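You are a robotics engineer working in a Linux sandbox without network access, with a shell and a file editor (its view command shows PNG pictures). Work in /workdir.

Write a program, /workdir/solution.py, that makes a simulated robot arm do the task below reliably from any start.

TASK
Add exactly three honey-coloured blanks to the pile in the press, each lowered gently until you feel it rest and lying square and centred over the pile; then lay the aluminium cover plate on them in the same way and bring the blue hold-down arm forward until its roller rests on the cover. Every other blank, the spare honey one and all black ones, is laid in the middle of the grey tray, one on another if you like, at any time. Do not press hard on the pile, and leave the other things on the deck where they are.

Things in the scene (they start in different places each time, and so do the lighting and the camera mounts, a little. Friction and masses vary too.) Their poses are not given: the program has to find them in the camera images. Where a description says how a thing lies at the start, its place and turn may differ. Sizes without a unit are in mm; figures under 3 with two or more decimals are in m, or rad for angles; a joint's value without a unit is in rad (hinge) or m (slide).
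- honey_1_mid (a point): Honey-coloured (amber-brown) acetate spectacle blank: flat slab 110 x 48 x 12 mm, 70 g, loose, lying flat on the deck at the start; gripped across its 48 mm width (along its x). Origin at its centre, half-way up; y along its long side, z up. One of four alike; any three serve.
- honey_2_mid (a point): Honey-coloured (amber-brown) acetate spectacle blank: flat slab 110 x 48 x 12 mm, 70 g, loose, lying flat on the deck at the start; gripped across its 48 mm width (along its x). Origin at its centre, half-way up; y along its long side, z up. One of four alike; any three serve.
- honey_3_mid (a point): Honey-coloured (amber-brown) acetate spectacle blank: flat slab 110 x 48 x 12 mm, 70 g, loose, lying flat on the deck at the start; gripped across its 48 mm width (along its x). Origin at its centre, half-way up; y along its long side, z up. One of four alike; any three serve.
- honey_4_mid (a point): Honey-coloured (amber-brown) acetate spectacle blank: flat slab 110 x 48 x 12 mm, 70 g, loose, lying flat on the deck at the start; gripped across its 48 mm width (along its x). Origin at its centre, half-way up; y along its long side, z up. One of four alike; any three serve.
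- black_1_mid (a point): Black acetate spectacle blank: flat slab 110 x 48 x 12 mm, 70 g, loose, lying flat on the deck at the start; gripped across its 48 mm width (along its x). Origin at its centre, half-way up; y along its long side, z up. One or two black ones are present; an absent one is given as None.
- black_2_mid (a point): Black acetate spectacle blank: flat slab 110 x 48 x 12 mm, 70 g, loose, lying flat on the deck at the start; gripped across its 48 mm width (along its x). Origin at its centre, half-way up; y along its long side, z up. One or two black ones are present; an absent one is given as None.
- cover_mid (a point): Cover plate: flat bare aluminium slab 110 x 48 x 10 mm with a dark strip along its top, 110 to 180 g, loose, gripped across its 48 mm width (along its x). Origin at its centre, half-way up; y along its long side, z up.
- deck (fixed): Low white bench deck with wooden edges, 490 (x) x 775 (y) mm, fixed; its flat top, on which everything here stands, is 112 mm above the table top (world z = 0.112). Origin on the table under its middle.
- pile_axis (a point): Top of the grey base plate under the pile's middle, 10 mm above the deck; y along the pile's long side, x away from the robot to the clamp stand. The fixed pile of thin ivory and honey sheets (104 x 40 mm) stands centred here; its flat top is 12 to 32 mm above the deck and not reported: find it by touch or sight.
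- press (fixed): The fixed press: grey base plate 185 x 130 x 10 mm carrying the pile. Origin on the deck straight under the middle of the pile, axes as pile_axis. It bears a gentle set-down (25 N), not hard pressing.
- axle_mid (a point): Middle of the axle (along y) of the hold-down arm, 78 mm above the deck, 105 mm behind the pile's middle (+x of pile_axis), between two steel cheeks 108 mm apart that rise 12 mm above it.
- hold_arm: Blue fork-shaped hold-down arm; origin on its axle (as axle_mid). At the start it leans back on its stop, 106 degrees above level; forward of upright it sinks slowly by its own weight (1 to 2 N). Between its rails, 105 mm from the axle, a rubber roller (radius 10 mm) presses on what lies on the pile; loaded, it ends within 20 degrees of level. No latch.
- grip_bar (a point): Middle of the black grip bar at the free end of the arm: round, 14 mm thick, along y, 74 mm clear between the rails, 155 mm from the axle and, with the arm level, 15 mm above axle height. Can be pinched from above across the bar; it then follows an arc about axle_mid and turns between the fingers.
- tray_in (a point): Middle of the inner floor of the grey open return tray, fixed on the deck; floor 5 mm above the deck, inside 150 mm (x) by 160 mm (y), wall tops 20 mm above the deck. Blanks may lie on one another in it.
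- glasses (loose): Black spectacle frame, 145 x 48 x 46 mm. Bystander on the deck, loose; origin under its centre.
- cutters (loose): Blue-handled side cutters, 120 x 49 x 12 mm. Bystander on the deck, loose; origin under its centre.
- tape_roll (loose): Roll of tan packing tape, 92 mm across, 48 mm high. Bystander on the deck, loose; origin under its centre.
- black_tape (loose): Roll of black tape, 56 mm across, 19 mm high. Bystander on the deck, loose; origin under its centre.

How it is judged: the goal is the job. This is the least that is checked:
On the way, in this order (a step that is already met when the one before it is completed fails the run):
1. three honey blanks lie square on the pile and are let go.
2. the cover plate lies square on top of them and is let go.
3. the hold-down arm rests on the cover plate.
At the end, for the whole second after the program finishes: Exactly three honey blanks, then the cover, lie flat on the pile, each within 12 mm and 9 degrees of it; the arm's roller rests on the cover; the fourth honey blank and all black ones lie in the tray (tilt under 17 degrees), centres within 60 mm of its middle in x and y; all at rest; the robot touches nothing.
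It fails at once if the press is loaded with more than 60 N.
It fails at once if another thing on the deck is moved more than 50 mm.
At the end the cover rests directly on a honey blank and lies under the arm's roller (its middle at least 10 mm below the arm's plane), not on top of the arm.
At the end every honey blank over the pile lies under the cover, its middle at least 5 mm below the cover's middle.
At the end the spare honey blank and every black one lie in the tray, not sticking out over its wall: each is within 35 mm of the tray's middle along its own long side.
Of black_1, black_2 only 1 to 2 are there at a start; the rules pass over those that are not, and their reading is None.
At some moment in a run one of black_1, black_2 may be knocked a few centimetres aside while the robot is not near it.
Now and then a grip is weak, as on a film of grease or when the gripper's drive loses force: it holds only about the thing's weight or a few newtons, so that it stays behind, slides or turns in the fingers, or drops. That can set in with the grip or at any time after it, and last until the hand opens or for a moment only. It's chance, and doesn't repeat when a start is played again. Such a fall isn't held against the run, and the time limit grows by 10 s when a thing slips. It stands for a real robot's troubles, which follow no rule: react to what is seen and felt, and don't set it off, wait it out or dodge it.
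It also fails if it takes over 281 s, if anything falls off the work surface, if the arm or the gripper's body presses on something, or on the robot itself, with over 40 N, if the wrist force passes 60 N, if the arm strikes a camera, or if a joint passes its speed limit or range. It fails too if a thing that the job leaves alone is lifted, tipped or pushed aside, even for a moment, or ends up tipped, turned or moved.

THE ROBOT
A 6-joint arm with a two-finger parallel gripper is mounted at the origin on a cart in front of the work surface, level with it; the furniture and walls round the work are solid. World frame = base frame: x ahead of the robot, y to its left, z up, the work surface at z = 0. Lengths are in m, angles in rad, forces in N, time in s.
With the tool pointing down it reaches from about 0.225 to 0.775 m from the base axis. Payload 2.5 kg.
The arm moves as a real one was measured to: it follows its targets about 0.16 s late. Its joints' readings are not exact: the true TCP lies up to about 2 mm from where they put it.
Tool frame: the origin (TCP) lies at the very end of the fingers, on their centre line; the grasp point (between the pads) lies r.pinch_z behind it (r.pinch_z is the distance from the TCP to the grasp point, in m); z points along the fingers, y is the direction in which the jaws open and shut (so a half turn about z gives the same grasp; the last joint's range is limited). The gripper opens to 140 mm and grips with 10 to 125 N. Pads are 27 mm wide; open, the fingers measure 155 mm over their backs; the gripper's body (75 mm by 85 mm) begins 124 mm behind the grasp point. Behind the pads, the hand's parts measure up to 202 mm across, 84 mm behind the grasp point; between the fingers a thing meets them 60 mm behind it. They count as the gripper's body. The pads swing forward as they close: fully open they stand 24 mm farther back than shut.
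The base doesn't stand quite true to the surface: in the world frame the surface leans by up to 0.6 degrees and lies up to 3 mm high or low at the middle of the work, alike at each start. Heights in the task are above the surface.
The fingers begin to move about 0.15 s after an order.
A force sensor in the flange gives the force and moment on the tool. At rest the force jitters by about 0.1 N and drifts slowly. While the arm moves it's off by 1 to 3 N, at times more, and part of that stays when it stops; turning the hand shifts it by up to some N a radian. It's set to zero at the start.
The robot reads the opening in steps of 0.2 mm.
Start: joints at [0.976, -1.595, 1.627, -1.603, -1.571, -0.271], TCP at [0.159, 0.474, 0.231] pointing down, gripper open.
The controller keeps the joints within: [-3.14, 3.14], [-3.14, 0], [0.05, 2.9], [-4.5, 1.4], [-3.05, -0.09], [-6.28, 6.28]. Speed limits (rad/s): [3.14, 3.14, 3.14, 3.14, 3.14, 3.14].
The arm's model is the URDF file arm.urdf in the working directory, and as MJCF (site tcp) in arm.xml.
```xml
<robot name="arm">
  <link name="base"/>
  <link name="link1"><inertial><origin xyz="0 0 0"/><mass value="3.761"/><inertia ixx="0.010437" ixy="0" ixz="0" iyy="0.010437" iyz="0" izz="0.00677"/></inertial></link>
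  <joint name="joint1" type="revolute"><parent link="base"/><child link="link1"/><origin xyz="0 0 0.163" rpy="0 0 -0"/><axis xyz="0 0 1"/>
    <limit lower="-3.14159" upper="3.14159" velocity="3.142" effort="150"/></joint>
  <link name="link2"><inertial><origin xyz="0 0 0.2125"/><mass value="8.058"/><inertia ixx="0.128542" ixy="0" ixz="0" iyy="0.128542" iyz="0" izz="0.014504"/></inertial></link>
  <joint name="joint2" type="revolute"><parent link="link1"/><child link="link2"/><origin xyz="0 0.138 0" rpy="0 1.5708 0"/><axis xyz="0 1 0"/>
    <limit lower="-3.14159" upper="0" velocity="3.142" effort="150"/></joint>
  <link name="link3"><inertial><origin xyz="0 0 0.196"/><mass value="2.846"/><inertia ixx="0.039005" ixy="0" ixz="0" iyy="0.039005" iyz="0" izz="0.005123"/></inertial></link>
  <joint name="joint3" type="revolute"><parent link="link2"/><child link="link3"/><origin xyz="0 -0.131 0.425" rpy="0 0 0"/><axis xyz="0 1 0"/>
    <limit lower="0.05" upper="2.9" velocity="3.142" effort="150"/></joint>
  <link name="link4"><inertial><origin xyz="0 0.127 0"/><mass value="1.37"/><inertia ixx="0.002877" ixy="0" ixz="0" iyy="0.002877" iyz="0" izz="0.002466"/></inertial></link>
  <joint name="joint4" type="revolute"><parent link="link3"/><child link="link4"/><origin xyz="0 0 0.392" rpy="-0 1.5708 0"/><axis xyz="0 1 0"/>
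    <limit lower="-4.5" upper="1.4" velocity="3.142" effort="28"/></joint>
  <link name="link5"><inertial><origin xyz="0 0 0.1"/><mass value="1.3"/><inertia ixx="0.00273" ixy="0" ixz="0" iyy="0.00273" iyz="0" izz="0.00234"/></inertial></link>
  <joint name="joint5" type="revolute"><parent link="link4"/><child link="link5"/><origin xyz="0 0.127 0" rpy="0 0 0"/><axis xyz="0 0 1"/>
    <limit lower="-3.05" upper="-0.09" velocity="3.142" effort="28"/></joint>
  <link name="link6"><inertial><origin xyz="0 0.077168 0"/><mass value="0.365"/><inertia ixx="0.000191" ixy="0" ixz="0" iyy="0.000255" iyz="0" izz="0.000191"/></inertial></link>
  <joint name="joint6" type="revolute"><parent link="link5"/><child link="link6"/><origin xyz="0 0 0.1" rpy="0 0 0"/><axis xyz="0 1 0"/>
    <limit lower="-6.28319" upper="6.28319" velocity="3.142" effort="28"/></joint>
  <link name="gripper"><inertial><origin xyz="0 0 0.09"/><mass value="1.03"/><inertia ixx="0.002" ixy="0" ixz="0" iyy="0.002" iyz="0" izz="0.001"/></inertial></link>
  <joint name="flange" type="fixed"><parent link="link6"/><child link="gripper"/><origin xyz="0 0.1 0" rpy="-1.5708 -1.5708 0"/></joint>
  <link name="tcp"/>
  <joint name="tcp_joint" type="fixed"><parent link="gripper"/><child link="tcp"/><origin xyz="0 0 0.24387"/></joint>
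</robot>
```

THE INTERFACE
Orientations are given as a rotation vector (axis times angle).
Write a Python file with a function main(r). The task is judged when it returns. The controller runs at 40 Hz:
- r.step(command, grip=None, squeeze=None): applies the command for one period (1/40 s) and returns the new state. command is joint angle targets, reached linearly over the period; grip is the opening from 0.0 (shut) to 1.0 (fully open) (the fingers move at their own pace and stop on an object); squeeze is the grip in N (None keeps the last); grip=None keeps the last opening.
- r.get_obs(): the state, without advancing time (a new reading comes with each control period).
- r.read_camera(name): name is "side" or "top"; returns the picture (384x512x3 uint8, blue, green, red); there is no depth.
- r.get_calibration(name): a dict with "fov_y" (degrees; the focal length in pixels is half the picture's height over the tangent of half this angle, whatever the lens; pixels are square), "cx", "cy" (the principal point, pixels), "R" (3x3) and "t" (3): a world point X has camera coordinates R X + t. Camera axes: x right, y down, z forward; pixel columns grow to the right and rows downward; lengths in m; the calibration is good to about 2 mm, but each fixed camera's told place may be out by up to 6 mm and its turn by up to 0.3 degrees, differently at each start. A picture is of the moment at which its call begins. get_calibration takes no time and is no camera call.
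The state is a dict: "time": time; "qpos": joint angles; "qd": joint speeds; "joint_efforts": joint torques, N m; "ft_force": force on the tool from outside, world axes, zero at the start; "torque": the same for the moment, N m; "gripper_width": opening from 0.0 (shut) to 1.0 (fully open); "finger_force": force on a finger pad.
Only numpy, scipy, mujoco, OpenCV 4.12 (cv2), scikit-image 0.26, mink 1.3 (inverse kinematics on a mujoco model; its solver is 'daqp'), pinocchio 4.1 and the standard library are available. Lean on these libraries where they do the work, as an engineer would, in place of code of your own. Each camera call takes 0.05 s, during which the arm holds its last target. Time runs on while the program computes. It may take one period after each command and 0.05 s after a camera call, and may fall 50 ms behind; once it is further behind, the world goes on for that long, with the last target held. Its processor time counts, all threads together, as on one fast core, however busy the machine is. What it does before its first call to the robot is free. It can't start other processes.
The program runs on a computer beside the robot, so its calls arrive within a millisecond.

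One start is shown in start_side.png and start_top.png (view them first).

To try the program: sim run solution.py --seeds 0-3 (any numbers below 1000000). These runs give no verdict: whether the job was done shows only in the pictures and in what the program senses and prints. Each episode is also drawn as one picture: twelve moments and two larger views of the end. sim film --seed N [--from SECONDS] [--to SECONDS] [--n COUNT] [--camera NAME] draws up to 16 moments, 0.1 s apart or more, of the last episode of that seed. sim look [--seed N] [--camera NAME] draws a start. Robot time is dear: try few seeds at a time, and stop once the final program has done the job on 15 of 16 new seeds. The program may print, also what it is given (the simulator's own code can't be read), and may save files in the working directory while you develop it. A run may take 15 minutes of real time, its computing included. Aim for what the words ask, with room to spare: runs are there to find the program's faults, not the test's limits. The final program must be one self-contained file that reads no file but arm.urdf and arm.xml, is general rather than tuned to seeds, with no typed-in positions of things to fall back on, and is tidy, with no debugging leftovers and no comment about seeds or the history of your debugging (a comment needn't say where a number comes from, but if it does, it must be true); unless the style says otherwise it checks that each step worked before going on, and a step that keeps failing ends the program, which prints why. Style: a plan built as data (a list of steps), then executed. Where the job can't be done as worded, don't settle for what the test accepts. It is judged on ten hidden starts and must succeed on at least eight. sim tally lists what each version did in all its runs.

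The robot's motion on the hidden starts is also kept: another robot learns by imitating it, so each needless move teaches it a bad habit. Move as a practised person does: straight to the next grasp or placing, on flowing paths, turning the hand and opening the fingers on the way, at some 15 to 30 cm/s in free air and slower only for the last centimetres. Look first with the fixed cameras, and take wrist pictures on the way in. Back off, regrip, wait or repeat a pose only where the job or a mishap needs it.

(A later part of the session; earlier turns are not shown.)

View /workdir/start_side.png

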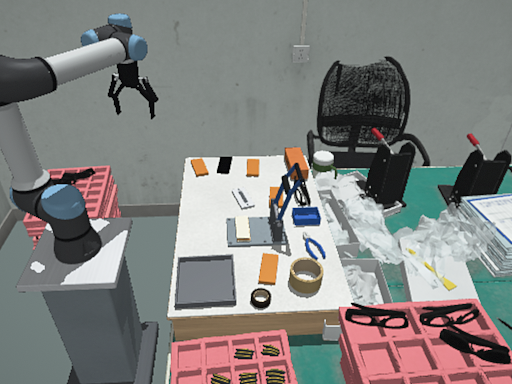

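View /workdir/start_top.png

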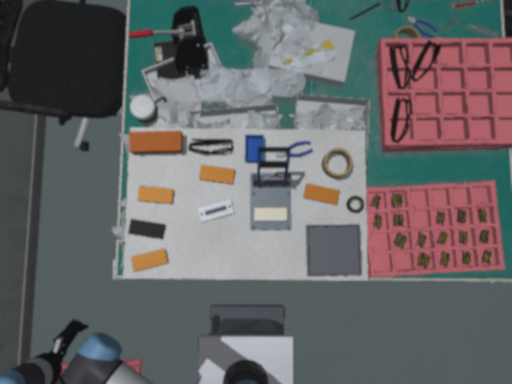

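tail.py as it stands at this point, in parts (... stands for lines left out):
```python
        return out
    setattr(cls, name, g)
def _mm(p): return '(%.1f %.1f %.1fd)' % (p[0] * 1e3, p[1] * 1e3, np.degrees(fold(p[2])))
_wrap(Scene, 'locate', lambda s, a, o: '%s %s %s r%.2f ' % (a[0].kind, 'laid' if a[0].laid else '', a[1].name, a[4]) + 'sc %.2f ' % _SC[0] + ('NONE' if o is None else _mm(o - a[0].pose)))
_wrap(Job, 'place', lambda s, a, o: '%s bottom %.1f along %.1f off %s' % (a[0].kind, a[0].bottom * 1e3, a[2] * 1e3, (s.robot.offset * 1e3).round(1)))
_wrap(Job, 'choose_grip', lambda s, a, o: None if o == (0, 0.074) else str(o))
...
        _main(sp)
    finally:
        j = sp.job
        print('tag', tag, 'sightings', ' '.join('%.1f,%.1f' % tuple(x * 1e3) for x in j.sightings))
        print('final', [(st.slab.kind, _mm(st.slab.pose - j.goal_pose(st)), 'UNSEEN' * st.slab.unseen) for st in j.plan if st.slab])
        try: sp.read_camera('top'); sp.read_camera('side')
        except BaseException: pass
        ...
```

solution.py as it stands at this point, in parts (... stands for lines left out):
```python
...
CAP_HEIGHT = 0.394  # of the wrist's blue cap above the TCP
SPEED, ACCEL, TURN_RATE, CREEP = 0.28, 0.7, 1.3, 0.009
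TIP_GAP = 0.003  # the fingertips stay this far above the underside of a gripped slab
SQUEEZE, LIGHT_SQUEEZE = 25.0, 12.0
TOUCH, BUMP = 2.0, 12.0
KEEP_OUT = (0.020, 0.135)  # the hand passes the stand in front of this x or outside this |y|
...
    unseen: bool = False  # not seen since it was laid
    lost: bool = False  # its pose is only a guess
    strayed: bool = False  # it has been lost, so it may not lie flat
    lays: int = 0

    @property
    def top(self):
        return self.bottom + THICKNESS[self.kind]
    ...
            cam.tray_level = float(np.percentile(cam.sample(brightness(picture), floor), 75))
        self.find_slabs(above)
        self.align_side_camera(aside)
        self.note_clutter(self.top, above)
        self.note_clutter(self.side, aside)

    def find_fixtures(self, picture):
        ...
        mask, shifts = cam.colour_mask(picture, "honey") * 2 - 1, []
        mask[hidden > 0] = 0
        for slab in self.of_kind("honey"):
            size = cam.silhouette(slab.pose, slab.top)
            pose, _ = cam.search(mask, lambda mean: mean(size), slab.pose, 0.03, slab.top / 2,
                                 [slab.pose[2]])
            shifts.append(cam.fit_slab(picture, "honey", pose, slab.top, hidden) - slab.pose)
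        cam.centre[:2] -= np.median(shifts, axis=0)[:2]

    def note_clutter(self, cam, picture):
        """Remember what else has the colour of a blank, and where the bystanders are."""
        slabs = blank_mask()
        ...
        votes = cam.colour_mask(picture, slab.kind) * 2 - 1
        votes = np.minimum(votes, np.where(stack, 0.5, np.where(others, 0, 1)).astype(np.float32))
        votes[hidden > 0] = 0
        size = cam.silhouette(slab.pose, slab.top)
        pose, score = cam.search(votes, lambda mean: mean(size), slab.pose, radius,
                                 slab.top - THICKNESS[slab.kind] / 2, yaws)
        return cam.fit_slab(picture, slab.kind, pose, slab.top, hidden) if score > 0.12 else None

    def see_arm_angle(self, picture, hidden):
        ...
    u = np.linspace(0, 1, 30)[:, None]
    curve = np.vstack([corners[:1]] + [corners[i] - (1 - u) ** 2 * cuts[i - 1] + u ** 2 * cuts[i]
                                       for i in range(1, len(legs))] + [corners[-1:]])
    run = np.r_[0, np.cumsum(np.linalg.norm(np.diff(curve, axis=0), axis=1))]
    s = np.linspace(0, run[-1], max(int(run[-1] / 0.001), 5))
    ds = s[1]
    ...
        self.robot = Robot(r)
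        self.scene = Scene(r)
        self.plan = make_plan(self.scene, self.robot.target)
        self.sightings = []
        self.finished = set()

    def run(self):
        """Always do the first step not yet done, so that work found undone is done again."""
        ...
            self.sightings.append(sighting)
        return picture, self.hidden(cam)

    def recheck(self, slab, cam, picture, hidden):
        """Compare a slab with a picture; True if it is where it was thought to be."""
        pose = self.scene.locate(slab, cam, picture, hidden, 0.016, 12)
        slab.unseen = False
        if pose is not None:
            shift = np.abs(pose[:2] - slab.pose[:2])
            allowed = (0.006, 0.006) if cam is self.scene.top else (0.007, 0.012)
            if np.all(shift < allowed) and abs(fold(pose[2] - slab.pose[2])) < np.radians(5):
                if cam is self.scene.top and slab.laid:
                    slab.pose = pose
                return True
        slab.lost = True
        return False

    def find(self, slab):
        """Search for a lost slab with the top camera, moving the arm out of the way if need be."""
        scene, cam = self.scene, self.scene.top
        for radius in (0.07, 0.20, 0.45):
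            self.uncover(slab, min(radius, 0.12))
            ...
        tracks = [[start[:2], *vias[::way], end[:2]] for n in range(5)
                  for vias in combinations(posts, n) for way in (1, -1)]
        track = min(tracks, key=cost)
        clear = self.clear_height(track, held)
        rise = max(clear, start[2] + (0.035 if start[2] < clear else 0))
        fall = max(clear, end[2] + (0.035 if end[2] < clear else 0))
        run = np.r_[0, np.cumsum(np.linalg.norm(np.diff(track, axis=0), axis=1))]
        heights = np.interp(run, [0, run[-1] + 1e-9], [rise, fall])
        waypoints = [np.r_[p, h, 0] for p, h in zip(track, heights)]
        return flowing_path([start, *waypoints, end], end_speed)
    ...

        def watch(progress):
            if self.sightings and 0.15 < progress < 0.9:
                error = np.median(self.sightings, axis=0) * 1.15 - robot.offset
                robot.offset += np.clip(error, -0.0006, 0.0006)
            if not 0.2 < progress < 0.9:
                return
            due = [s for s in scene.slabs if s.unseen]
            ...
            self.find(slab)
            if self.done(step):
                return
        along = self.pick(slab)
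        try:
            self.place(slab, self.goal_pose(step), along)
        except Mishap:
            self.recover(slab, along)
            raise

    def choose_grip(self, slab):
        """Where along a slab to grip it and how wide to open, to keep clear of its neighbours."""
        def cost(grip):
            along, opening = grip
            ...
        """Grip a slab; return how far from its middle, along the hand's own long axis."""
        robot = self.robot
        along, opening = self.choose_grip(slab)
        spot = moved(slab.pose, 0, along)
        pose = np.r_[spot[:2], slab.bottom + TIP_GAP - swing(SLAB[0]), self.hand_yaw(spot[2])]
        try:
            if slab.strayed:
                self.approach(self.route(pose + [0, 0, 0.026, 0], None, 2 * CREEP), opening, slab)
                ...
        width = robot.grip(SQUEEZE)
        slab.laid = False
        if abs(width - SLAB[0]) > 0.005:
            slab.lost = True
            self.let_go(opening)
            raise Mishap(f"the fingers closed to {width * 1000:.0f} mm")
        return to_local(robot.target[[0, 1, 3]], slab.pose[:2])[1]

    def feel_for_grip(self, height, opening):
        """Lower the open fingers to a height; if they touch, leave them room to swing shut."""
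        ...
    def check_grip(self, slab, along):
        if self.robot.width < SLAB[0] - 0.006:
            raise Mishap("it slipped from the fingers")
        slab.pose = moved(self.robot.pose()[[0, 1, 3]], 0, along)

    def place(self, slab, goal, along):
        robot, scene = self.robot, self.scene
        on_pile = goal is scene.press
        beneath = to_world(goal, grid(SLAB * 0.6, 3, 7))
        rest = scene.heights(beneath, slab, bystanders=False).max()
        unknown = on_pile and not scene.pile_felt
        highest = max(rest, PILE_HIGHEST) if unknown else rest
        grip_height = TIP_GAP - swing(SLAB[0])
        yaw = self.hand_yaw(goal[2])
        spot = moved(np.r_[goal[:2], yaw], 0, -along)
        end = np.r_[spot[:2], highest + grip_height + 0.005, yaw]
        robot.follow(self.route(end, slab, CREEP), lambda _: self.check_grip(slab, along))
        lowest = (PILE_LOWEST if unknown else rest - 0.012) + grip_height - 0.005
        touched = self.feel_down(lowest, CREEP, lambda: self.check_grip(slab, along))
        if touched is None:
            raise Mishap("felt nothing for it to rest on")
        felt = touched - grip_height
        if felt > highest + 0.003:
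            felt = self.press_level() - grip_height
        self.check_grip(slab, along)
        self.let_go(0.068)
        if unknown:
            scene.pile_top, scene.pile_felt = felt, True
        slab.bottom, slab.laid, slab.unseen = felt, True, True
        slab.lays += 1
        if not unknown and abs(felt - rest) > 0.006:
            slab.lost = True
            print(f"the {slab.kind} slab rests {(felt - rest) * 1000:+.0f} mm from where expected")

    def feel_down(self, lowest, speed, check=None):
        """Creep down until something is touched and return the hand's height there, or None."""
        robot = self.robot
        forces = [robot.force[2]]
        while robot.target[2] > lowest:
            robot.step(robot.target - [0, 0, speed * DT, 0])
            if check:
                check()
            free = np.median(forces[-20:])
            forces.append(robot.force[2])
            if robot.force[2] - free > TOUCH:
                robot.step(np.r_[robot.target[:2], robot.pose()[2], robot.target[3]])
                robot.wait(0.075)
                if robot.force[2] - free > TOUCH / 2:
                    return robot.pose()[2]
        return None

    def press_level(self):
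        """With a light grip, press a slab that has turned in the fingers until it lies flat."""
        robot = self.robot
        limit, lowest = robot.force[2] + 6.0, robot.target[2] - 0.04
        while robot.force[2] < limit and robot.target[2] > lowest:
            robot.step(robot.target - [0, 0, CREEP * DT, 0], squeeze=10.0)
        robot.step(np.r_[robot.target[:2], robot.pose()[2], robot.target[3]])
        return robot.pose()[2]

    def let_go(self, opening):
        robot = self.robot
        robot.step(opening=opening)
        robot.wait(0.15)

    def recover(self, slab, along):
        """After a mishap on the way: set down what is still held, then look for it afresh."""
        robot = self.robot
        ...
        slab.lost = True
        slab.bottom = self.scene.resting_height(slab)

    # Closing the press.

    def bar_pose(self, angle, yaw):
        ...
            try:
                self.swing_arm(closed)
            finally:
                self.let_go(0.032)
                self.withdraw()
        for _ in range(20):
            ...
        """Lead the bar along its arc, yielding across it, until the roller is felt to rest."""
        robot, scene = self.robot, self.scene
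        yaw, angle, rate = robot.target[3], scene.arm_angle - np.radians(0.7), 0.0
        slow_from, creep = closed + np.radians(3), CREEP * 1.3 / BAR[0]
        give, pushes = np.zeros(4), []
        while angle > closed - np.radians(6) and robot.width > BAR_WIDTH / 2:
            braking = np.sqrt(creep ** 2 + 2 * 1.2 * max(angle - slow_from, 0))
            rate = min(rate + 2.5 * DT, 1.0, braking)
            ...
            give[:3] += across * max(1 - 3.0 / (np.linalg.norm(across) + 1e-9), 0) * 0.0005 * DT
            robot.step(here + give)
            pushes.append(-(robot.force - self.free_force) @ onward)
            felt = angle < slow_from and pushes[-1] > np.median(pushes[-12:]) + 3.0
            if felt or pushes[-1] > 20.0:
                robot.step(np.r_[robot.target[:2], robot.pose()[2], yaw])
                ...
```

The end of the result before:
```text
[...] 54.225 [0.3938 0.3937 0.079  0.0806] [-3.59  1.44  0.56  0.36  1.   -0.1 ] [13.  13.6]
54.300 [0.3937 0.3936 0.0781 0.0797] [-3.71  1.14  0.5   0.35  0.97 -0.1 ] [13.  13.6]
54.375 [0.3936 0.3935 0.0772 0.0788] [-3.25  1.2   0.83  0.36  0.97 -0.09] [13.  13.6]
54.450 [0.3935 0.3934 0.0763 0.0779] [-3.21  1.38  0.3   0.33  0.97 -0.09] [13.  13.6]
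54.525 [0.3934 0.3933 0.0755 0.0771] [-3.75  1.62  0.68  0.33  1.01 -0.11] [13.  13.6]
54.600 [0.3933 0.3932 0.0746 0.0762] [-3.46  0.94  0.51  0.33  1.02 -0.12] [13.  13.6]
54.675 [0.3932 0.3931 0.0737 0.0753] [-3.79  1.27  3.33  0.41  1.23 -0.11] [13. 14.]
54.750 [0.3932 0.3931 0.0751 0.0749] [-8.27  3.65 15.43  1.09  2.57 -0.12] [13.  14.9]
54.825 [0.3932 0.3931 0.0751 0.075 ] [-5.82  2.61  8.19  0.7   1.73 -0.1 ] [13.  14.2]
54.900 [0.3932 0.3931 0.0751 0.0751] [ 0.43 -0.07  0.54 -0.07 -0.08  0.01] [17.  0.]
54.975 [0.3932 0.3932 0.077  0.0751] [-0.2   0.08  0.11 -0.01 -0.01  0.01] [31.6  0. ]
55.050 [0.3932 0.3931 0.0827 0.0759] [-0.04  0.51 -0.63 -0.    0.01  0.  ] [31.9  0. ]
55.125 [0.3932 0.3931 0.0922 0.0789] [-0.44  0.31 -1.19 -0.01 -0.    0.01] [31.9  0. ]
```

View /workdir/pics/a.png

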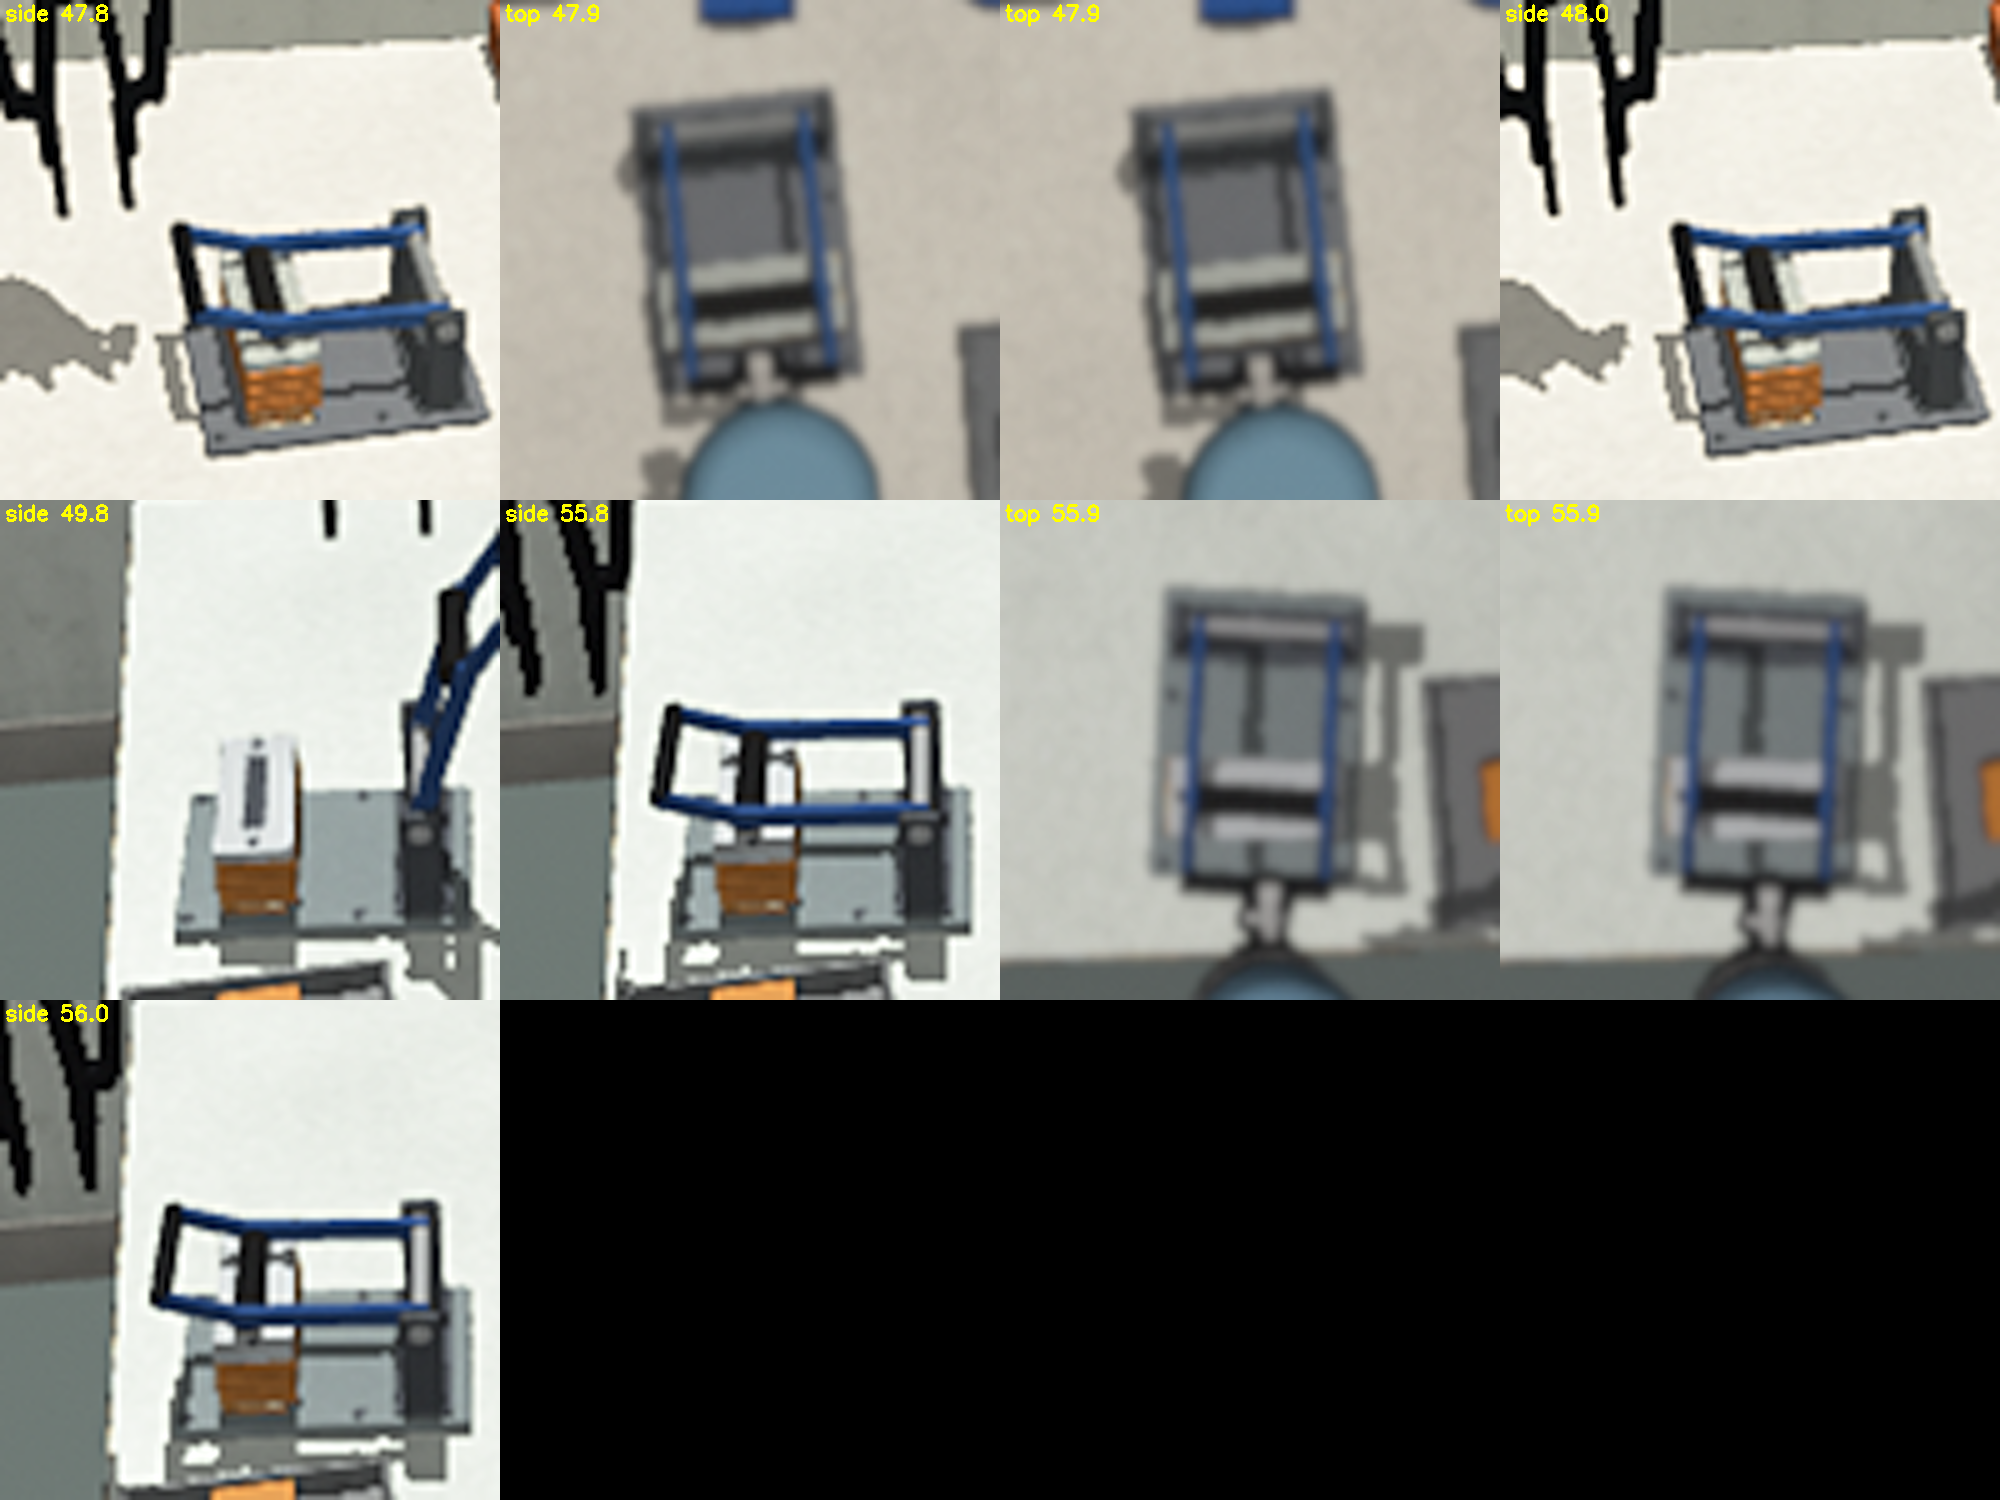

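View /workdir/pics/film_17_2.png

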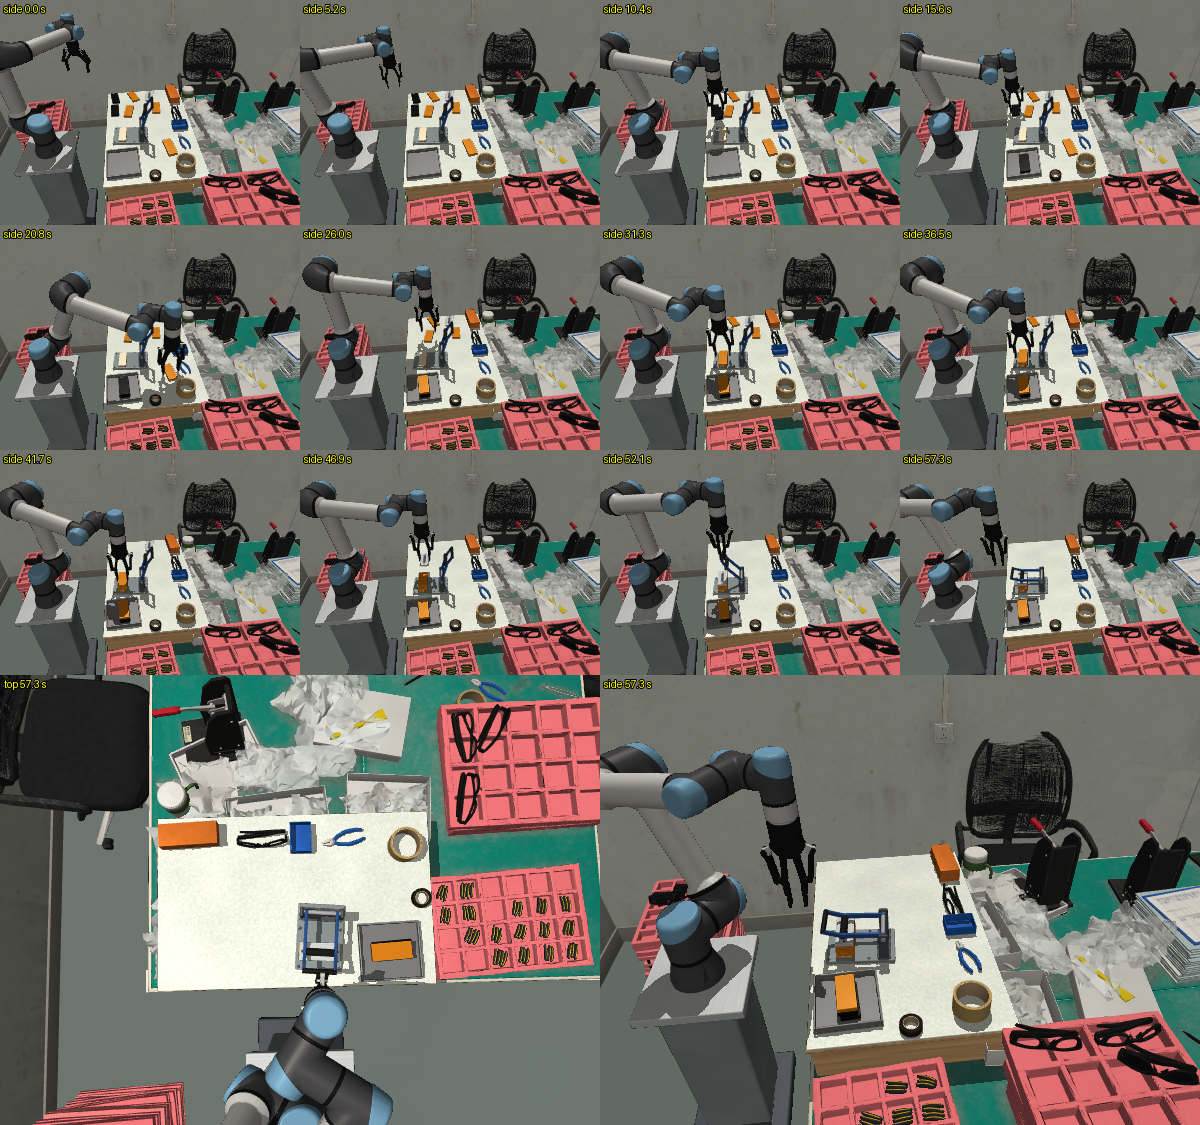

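```bash
cd /workdir; python3 - <<'E'
s=open('solution.py').read()
def rep(a,b):
    global s
    assert s.count(a)==1,(s.count(a),a); s=s.replace(a,b)
def between(a,b,new):
    global s
    i=s.index(a); j=s.index(b,i); s=s[:i]+new+s[j:]
rep('''        self.note_clutter(self.top, above)
''','''        self.pile_top = self.see_pile_top(aside)
        self.note_clutter(self.top, above)
''')
rep('''    def note_clutter(''','''    def see_pile_top(self, picture):
        """A first guess at the pile's height, from where the side camera sees its ivory top."""
        def contrast(height):
            def level(y):
                band = to_world(moved(self.press, 0, y), grid(np.array([0.026, 0.003]), 7, 2))
                return self.side.sample(picture[..., 0], at_height(band, height)).mean()
            return sum(level(end * 0.048) - level(end * 0.056) for end in (-1, 1))

        return max(np.linspace(PILE_LOWEST, PILE_HIGHEST, 21), key=contrast)

    def note_clutter(''')
rep('''        size = cam.silhouette(slab.pose, slab.top)
        pose, score = cam.search(votes''','''        size = cam.silhouette(slab.pose, slab.top) - 0.005
        pose, score = cam.search(votes''')
rep("if score > 0.12 else None","if score > 0.15 else None")
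rep('''    lays: int = 0
''','''    lays: int = 0
    misses: int = 0  # grips in a row that closed on nothing
''')
rep('''        self.sightings = []
''','''        self.sightings = []  # the offset from the arm's frame to the scene's, seen at the cap
        self.landings = []  # its x, seen at slabs that the fingers have centred and laid
        self.laid_offset = 0.0
''')
rep('''            allowed = (0.006, 0.006) if cam is self.scene.top else (0.007, 0.012)
            if np.all(shift < allowed) and abs(fold(pose[2] - slab.pose[2])) < np.radians(5):
                if cam is self.scene.top and slab.laid:
                    slab.pose = pose
''','''            slack = 2 if covers(self.scene.tray, TRAY_IN, slab.pose[:2]) else 1
            allowed = slack * np.array([0.007, 0.007 if cam is self.scene.top else 0.012])
            if np.all(shift < allowed) and abs(fold(pose[2] - slab.pose[2])) < slack * np.radians(5):
                if cam is self.scene.top and slab.laid:
                    if fresh and not slab.strayed:
                        self.landings.append(self.laid_offset + pose[0] - slab.pose[0])
                    slab.pose = pose
''')
rep('''        pose = self.scene.locate(slab, cam, picture, hidden, 0.016, 12)
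        slab.unseen = False
''','''        pose = self.scene.locate(slab, cam, picture, hidden, 0.020, 12)
        fresh, slab.unseen = slab.unseen, False
''')
rep('''                error = np.median(self.sightings, axis=0) * 1.15 - robot.offset
                robot.offset += np.clip(error, -0.0006, 0.0006)
''','''                robot.offset += np.clip(self.camera_offset() - robot.offset, -0.0006, 0.0006)
''')
rep('''    def recheck(self''','''    def camera_offset(self):
        # A camera's error in turn tells more at the deck than at the cap, which is nearer to it.
        x, y = 1.15 * np.median(self.sightings, axis=0)
        return np.array([np.median([x] + 2 * self.landings), y])

    def recheck(self''')
between('''        clear = self.clear_height(track, held)''','''        run = np.r_''','''        clear = self.clear_height(track, held)
        if np.linalg.norm(end[:2] - start[:2]) < 0.008 and end[2] < start[2] - 0.015:
            return flowing_path([start, np.r_[end[:2], (start[2] + end[2]) / 2, 0], end], end_speed)
        rise, fall = (max(clear, z + 0.035 * (z < clear - 0.015)) for z in (start[2], end[2]))
''')
between('''        along = self.pick(slab)''','''    def choose_grip''','''        along = self.pick(slab)
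        origin, bottom = slab.pose, slab.bottom
        try:
            self.place(slab, self.goal_pose(step), along)
        except Mishap:
            self.recover(slab, along, origin, bottom)
            raise

''')
rep('''slab.bottom + TIP_GAP - swing(SLAB[0]), self.hand_yaw(spot[2])]''','''height, self.hand_yaw(spot[2])]''')
rep('''        spot = moved(slab.pose, 0, along)
        pose = np.r_[spot''','''        spot = moved(slab.pose, 0, along)
        height = max(slab.bottom - 0.005 * slab.misses, 0) + GRIP_HEIGHT
        pose = np.r_[spot''')
rep('''            slab.lost = True
            self.let_go(opening)
            raise Mishap(f"the fingers closed to {width * 1000:.0f} mm")
''','''            slab.lost = True
            slab.misses += width < SLAB[0] / 2
            self.let_go(opening)
            raise Mishap(f"the fingers closed to {width * 1000:.0f} mm")
        slab.misses, self.firm = 0, True
''')
rep('''SQUEEZE, LIGHT_SQUEEZE = 25.0, 12.0''','''GRIP_HEIGHT = TIP_GAP - 0.0015  # the same for the TCP, with the fingers 48 mm apart
SQUEEZE, LIGHT_SQUEEZE = 25.0, 10.0''')
rep("        self.finished = set()\n","        self.firm = True  # the present grip has not been felt to weaken\n        self.finished = set()\n")
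rep('''        slab.pose = moved(self.robot.pose()[[0, 1, 3]], 0, along)
''','''        self.firm &= self.robot.obs["finger_force"] > SQUEEZE / 2
        slab.pose = moved(self.robot.pose()[[0, 1, 3]], 0, along)
''')
between('''    def place(self''','''    def press_level''','''    def place(self, slab, goal, along):
        """Carry the held slab to a goal, lower it until it is felt to rest, and let go."""
        robot, scene = self.robot, self.scene
        check = lambda *_: self.check_grip(slab, along)
        rest = scene.heights(to_world(goal, grid(SLAB * 0.6, 3, 7)), slab, bystanders=False).max()
        lowest = highest = rest
        if unknown := goal is scene.press and not scene.pile_felt:
            lowest, highest = rest - scene.pile_top + np.array([PILE_LOWEST, PILE_HIGHEST])
        yaw = self.hand_yaw(goal[2])
        spot = moved(np.r_[goal[:2], yaw], 0, -along)
        end = np.r_[spot[:2], highest + GRIP_HEIGHT + 0.004, yaw]
        robot.follow(self.route(end, slab, CREEP), check)

        touched = self.feel_down(lowest + GRIP_HEIGHT - 0.005, CREEP, check)
        if touched is None and self.firm:
            touched = self.feel_down(GRIP_HEIGHT, CREEP, check)
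        firm = self.firm and touched is not None
        if touched is not None and touched > highest + GRIP_HEIGHT + 0.003:
            touched = self.press_level()
        check()
        self.let_go(0.068)

        # Only a firm grip tells the height truly: in a weak one the slab may have slid.
        surprise = touched - GRIP_HEIGHT - rest if firm else 0.0
        slab.bottom, slab.laid, slab.unseen = rest + surprise, True, True
        slab.lays += 1
        self.laid_offset = robot.offset[0]
        if unknown and firm:
            scene.pile_top, scene.pile_felt = scene.pile_top + surprise, True
            for other in scene.slabs:
                if other is not slab and other.laid and covers(goal, SLAB, other.pose[:2]):
                    other.bottom += surprise
        elif abs(surprise) > 0.006:
            slab.lost = True
            print(f"the {slab.kind} slab rests {surprise * 1000:+.0f} mm from where expected")

    def feel_down(self, lowest, speed, check=None):
        """Creep down until something is touched and return the hand's height there, or None."""
        robot = self.robot
        forces = [robot.force[2]]
        while robot.target[2] > lowest:
            robot.step(robot.target - [0, 0, speed * DT, 0])
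            if check:
                check()
            forces.append(robot.force[2])
            free = np.median(forces[:-1][-30:])
            # A slab that slides in a weak grip gives only a faint, steady push.
            faint = len(forces) > 14 and np.median(forces[-7:]) - free > TOUCH / 2
            if faint or forces[-1] - free > TOUCH:
                robot.step(np.r_[robot.target[:2], robot.pose()[2], robot.target[3]])
                robot.wait(0.075)
                if robot.force[2] - free > TOUCH / 2 or faint:
                    return robot.pose()[2]
        return None

''')
rep("squeeze=10.0","squeeze=LIGHT_SQUEEZE")
between('''    def recover(self''','''    # Closing the press''','''    def recover(self, slab, along, origin, bottom):
        """After a mishap on the way: set down what is still held, and see if it stayed behind."""
        robot, scene = self.robot, self.scene
        if robot.width > SLAB[0] - 0.006:
            with suppress(Mishap):
                self.feel_down(0.0, 1.6 * CREEP, lambda: self.check_grip(slab, along))
                self.press_level()
        self.let_go(0.074)
        if np.linalg.norm(slab.pose[:2] - origin[:2]) < 0.005:
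            slab.bottom = bottom
            robot.wait(0.25)
            picture, hidden = self.snap(scene.side)
            if self.in_view(slab, scene.side, hidden) > 0.6 and self.recheck(slab, scene.side, picture, hidden):
                return
        slab.lost = True
        slab.bottom = scene.resting_height(slab)

''')
rep("closed + np.radians(3), CREEP * 1.3 / BAR[0]","closed + np.radians(0.5), CREEP * 1.2 / BAR[0]")
rep("while angle > closed - np.radians(6)","# The bar rolls up between the pads as it turns, so the hand may have to go farther.\n        while angle > closed - np.radians(7)")
rep("np.median(pushes[-12:]) + 3.0","np.median(pushes[-12:]) + TOUCH")
rep("self.let_go(0.032)","self.let_go(0.030)")
open('solution.py','w').write(s)
s=open('tail.py').read()
rep("        print('final'","""        L = np.array(sp.log); weak = (L[:, 15] > 44) & (L[:, 15] < 49) & (L[:, 16] < 12)
        runs = [g for g in np.split(np.arange(len(L)), np.flatnonzero(np.diff(weak)) + 1) if weak[g[0]] and len(g) > 2]
        print('weak', [(round(float(L[g[0], 0]), 2), round(float(L[g[-1], 0]), 2), round(float(np.median(L[g, 16])), 1)) for g in runs], 'pile seen %.0f felt %.1f' % (_PT[0] * 1e3, j.scene.pile_top * 1e3), 'maxF %.1f' % np.abs(L[:, 11]).max())
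        print('final'""")
rep("_SC = [0]\n","_SC = [0]; _PT = [0]\n_wrap(Scene, 'see_pile_top', lambda s, a, o: _PT.__setitem__(0, o))\n")
rep("lambda s, a, o: '%s %s %s r%.2f '","lambda s, a, o: None if (o is not None and not a[0].laid and a[4] < .03 and _SC[0] > .45 and a[1].name == 'top' and np.abs(o - a[0].pose)[:2].max() < .0015) else '%s %s %s r%.2f '")
rep(", 'sightings', ' '.join('%.1f,%.1f' % tuple(x * 1e3) for x in j.sightings)",", len(j.sightings)")
open('tail.py','w').write(s)
E
cat solution.py tail.py > dev.py; sim run dev.py --seeds 3-6
```

```text
seed 3: ran (42.64 s, 1.04 s of it while the program computed)
  peaks (forces smoothed over 0.04 s; joint_speed as a share of its limit): {'wrist_N': 27.75, 'joint_speed': 0.38}
  printed:
      7.99 press_level 0.0031
      8.17 place black bottom 5.0 along 0.0 off [-3.3 -3.5]
      8.22 choose_grip (0, 0.066)
      9.44 locate black laid side r0.02 sc 1.00 (2.4 3.1 0.8d)
     12.89 place honey bottom 17.4 along 0.0 off [-2.5 -3.2]
     14.09 locate honey laid top r0.02 sc 0.98 (3.1 0.6 1.4d)
     18.82 place honey bottom 26.6 along 0.0 off [ 0.6 -3.5]
     19.84 locate honey laid top r0.02 sc 0.98 (-0.8 -0.2 0.4d)
     23.62 place honey bottom 38.5 along 0.0 off [-0.2 -3.3]
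     24.64 locate honey laid top r0.02 sc 0.50 (-0.1 -1.0 0.4d)
     28.94 place honey bottom 50.6 along 0.0 off [-0.2 -3.2]
     29.94 locate honey laid top r0.02 sc 0.47 (0.1 -0.6 0.5d)
     35.37 place cover bottom 62.7 along 0.0 off [-0.2 -3.2]
     36.59 locate cover laid side r0.02 sc 1.22 (-0.1 -0.2 0.7d)
     40.07 swing_arm expected 7.0 got 6.3
     41.19 see_arm_angle 8
     41.24 locate honey laid top r0.02 sc 0.99 (-5.2 -1.3 0.1d)
    done
    tag 981970580 11
    weak [(4.77, 4.87, 5.6), (6.89, 7.97, 5.4), (36.22, 37.32, 0.0)] pile seen 26 felt 26.6 maxF 28.1
    final [('black', '(0.9 -0.9 0.0d)', ''), ('honey', '(-2.0 -0.8 1.6d)', ''), ('honey', '(-0.5 -0.3 0.4d)', ''), ('honey', '(0.1 -1.1 0.4d)', ''), ('honey', '(0.2 -0.7 0.5d)', ''), ('cover', '(0.1 -0.1 0.0d)', '')]
seed 4: ran (49.44 s, 1.09 s of it while the program computed)
  peaks (forces smoothed over 0.04 s; joint_speed as a share of its limit): {'wrist_N': 9.38, 'joint_speed': 0.38}
  printed:
      6.92 place black bottom 5.3 along 0.0 off [-6.5  2.6]
      8.09 locate black laid top r0.02 sc 0.97 (0.3 2.1 0.4d)
     14.17 place black bottom 17.3 along 0.0 off [-6.2  3.3]
     15.32 locate black laid top r0.02 sc 0.48 (0.0 4.5 0.7d)
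     20.07 place honey bottom 29.2 along 0.0 off [-6.2  4.2]
     21.22 locate honey laid top r0.02 sc 0.99 (-0.1 1.1 0.7d)
     26.04 place honey bottom 29.0 along 0.0 off [-6.2  4.2]
     27.02 locate honey laid top r0.02 sc 0.94 (0.6 1.0 0.6d)
     31.47 place honey bottom 41.0 along 0.0 off [-6.2  4. ]
     32.47 locate honey laid top r0.02 sc 0.48 (0.5 1.0 0.5d)
     37.07 place honey bottom 53.0 along 0.0 off [-6.2  3.9]
     38.07 locate honey laid top r0.02 sc 0.49 (0.4 -0.5 0.3d)
     42.24 place cover bottom 65.1 along 0.0 off [-6.2  3.9]
     43.44 locate cover laid side r0.02 sc 1.03 (2.8 -3.5 1.4d)
     46.84 swing_arm expected 8.3 got 7.9
     47.99 see_arm_angle 7
     48.04 locate honey laid top r0.02 sc 1.00 (0.0 -0.2 -0.1d)
    done
    tag 980151359 15
    weak [(43.09, 44.17, 0.0)] pile seen 32 felt 29.0 maxF 17.4
    final [('black', '(0.4 2.0 0.4d)', ''), ('black', '(0.2 4.3 0.7d)', ''), ('honey', '(0.1 0.7 0.6d)', ''), ('honey', '(0.8 1.0 0.6d)', ''), ('honey', '(0.8 0.9 0.5d)', ''), ('honey', '(0.6 -0.6 0.3d)', ''), ('cover', '(0.2 -0.1 0.0d)', '')]
seed 5: ran (51.13 s, 0.98 s of it while the program computed)
  peaks (forces smoothed over 0.04 s; joint_speed as a share of its limit): {'wrist_N': 20.06, 'joint_speed': 0.34}
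  printed:
      6.58 place black bottom 5.2 along 0.0 off [-2.5 -0.6]
      7.71 locate black laid top r0.02 sc 0.91 (1.3 0.7 0.4d)
     12.71 place black bottom 17.3 along 0.0 off [-1.2  1. ]
     13.83 locate black laid top r0.02 sc 0.48 (0.3 1.8 0.2d)
     19.16 press_level 0.0358
     19.33 place honey bottom 29.3 along 0.0 off [-1.2  1. ]
     20.43 locate honey laid top r0.02 sc 0.96 (-0.1 1.2 0.5d)
     27.26 place honey bottom 14.2 along 0.0 off [-1.2  1.2]
     28.23 locate honey laid top r0.02 sc 0.96 (-0.1 0.6 0.5d)
     32.41 place honey bottom 26.3 along 0.0 off [-1.3  1.1]
     33.38 locate honey laid top r0.02 sc 0.49 (0.3 0.2 0.2d)
     38.08 place honey bottom 38.3 along 0.0 off [-1.2  1.1]
     39.16 locate honey laid top r0.02 sc 0.50 (0.3 0.7 0.1d)
     43.76 place cover bottom 50.3 along 0.0 off [-1.2  1.1]
     45.01 locate cover laid side r0.02 sc 1.17 (1.4 -5.1 0.3d)
     48.56 swing_arm expected 0.2 got -0.3
     49.68 see_arm_angle -2
     49.73 locate honey laid top r0.02 sc 0.98 (0.1 -0.2 -0.1d)
    done
    tag 984838002 15
    weak [(16.08, 16.16, 5.4), (44.61, 45.73, 0.0)] pile seen 12 felt 14.2 maxF 22.1
    final [('black', '(1.5 0.5 0.4d)', ''), ('black', '(0.5 1.7 0.2d)', ''), ('honey', '(0.4 0.7 0.4d)', ''), ('honey', '(0.2 0.5 0.5d)', ''), ('honey', '(0.6 0.1 0.2d)', ''), ('honey', '(0.5 0.6 0.1d)', ''), ('cover', '(0.2 -0.1 0.0d)', '')]
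seed 6: ran (49.7 s, 0.97 s of it while the program computed)
  peaks (forces smoothed over 0.04 s; joint_speed as a share of its limit): {'wrist_N': 11.75, 'joint_speed': 0.38}
  printed:
      4.65 locate black  side r0.02 sc 0.80 (3.9 5.9 -0.1d)
    4.6 s, lay black in the tray: it slipped from the fingers
      5.30 locate black  side r0.02 sc 0.86 (3.3 -1.8 -0.1d)
      9.22 place black bottom 5.0 along 0.0 off [-3.6 -0.6]
     10.35 locate black laid top r0.02 sc 0.69 (4.8 -0.9 0.8d)
     15.12 place black bottom 17.3 along 0.0 off [ 1.2 -0.9]
     16.32 locate black laid side r0.02 sc 0.59 (-0.0 -3.3 0.6d)
     19.68 place honey bottom 29.3 along 0.0 off [ 1.2 -1. ]
     20.80 locate honey laid top r0.02 sc 0.95 (0.1 -0.1 0.1d)
     26.05 place honey bottom 25.6 along 0.0 off [ 1.2 -1. ]
     27.05 locate honey laid top r0.02 sc 0.74 (-0.9 -0.7 0.2d)
     31.70 place honey bottom 37.5 along 0.0 off [ 1.2 -1. ]
     32.67 locate honey laid top r0.02 sc 0.45 (-0.9 -0.7 0.7d)
     37.50 place honey bottom 49.5 along 0.0 off [ 0.3 -0.8]
     38.50 locate honey laid top r0.02 sc 0.47 (-0.4 -1.0 -0.0d)
     42.33 place cover bottom 61.6 along 0.0 off [ 0.3 -0.6]
     43.55 locate cover laid side r0.02 sc 0.98 (-1.3 3.4 -0.1d)
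     47.12 swing_arm expected 6.3 got 5.4
     48.25 see_arm_angle 7
     48.30 locate honey laid top r0.02 sc 0.94 (2.0 8.0 -0.5d)
    done
    tag 980792179 15
    weak [(3.7, 3.85, 1.9), (8.1, 8.18, 6.4), (43.17, 44.27, 0.0)] pile seen 25 felt 25.6 maxF 23.1
    final [('black', '(4.9 -1.0 0.8d)', ''), ('black', '(0.1 -0.2 0.0d)', ''), ('honey', '(2.3 7.7 -0.4d)', ''), ('honey', '(-0.7 -0.8 0.2d)', ''), ('honey', '(-0.7 -0.7 0.7d)', ''), ('honey', '(-0.2 -1.1 -0.0d)', ''), ('cover', '(0.1 -0.0 0.0d)', '')]
seed 3 drawn, picture: /workdir/pics/film_21_3.png
seed 4 drawn, picture: /workdir/pics/film_21_4.png
seed 5 drawn, picture: /workdir/pics/film_21_5.png
seed 6 drawn, picture: /workdir/pics/film_21_6.png
4 run
```

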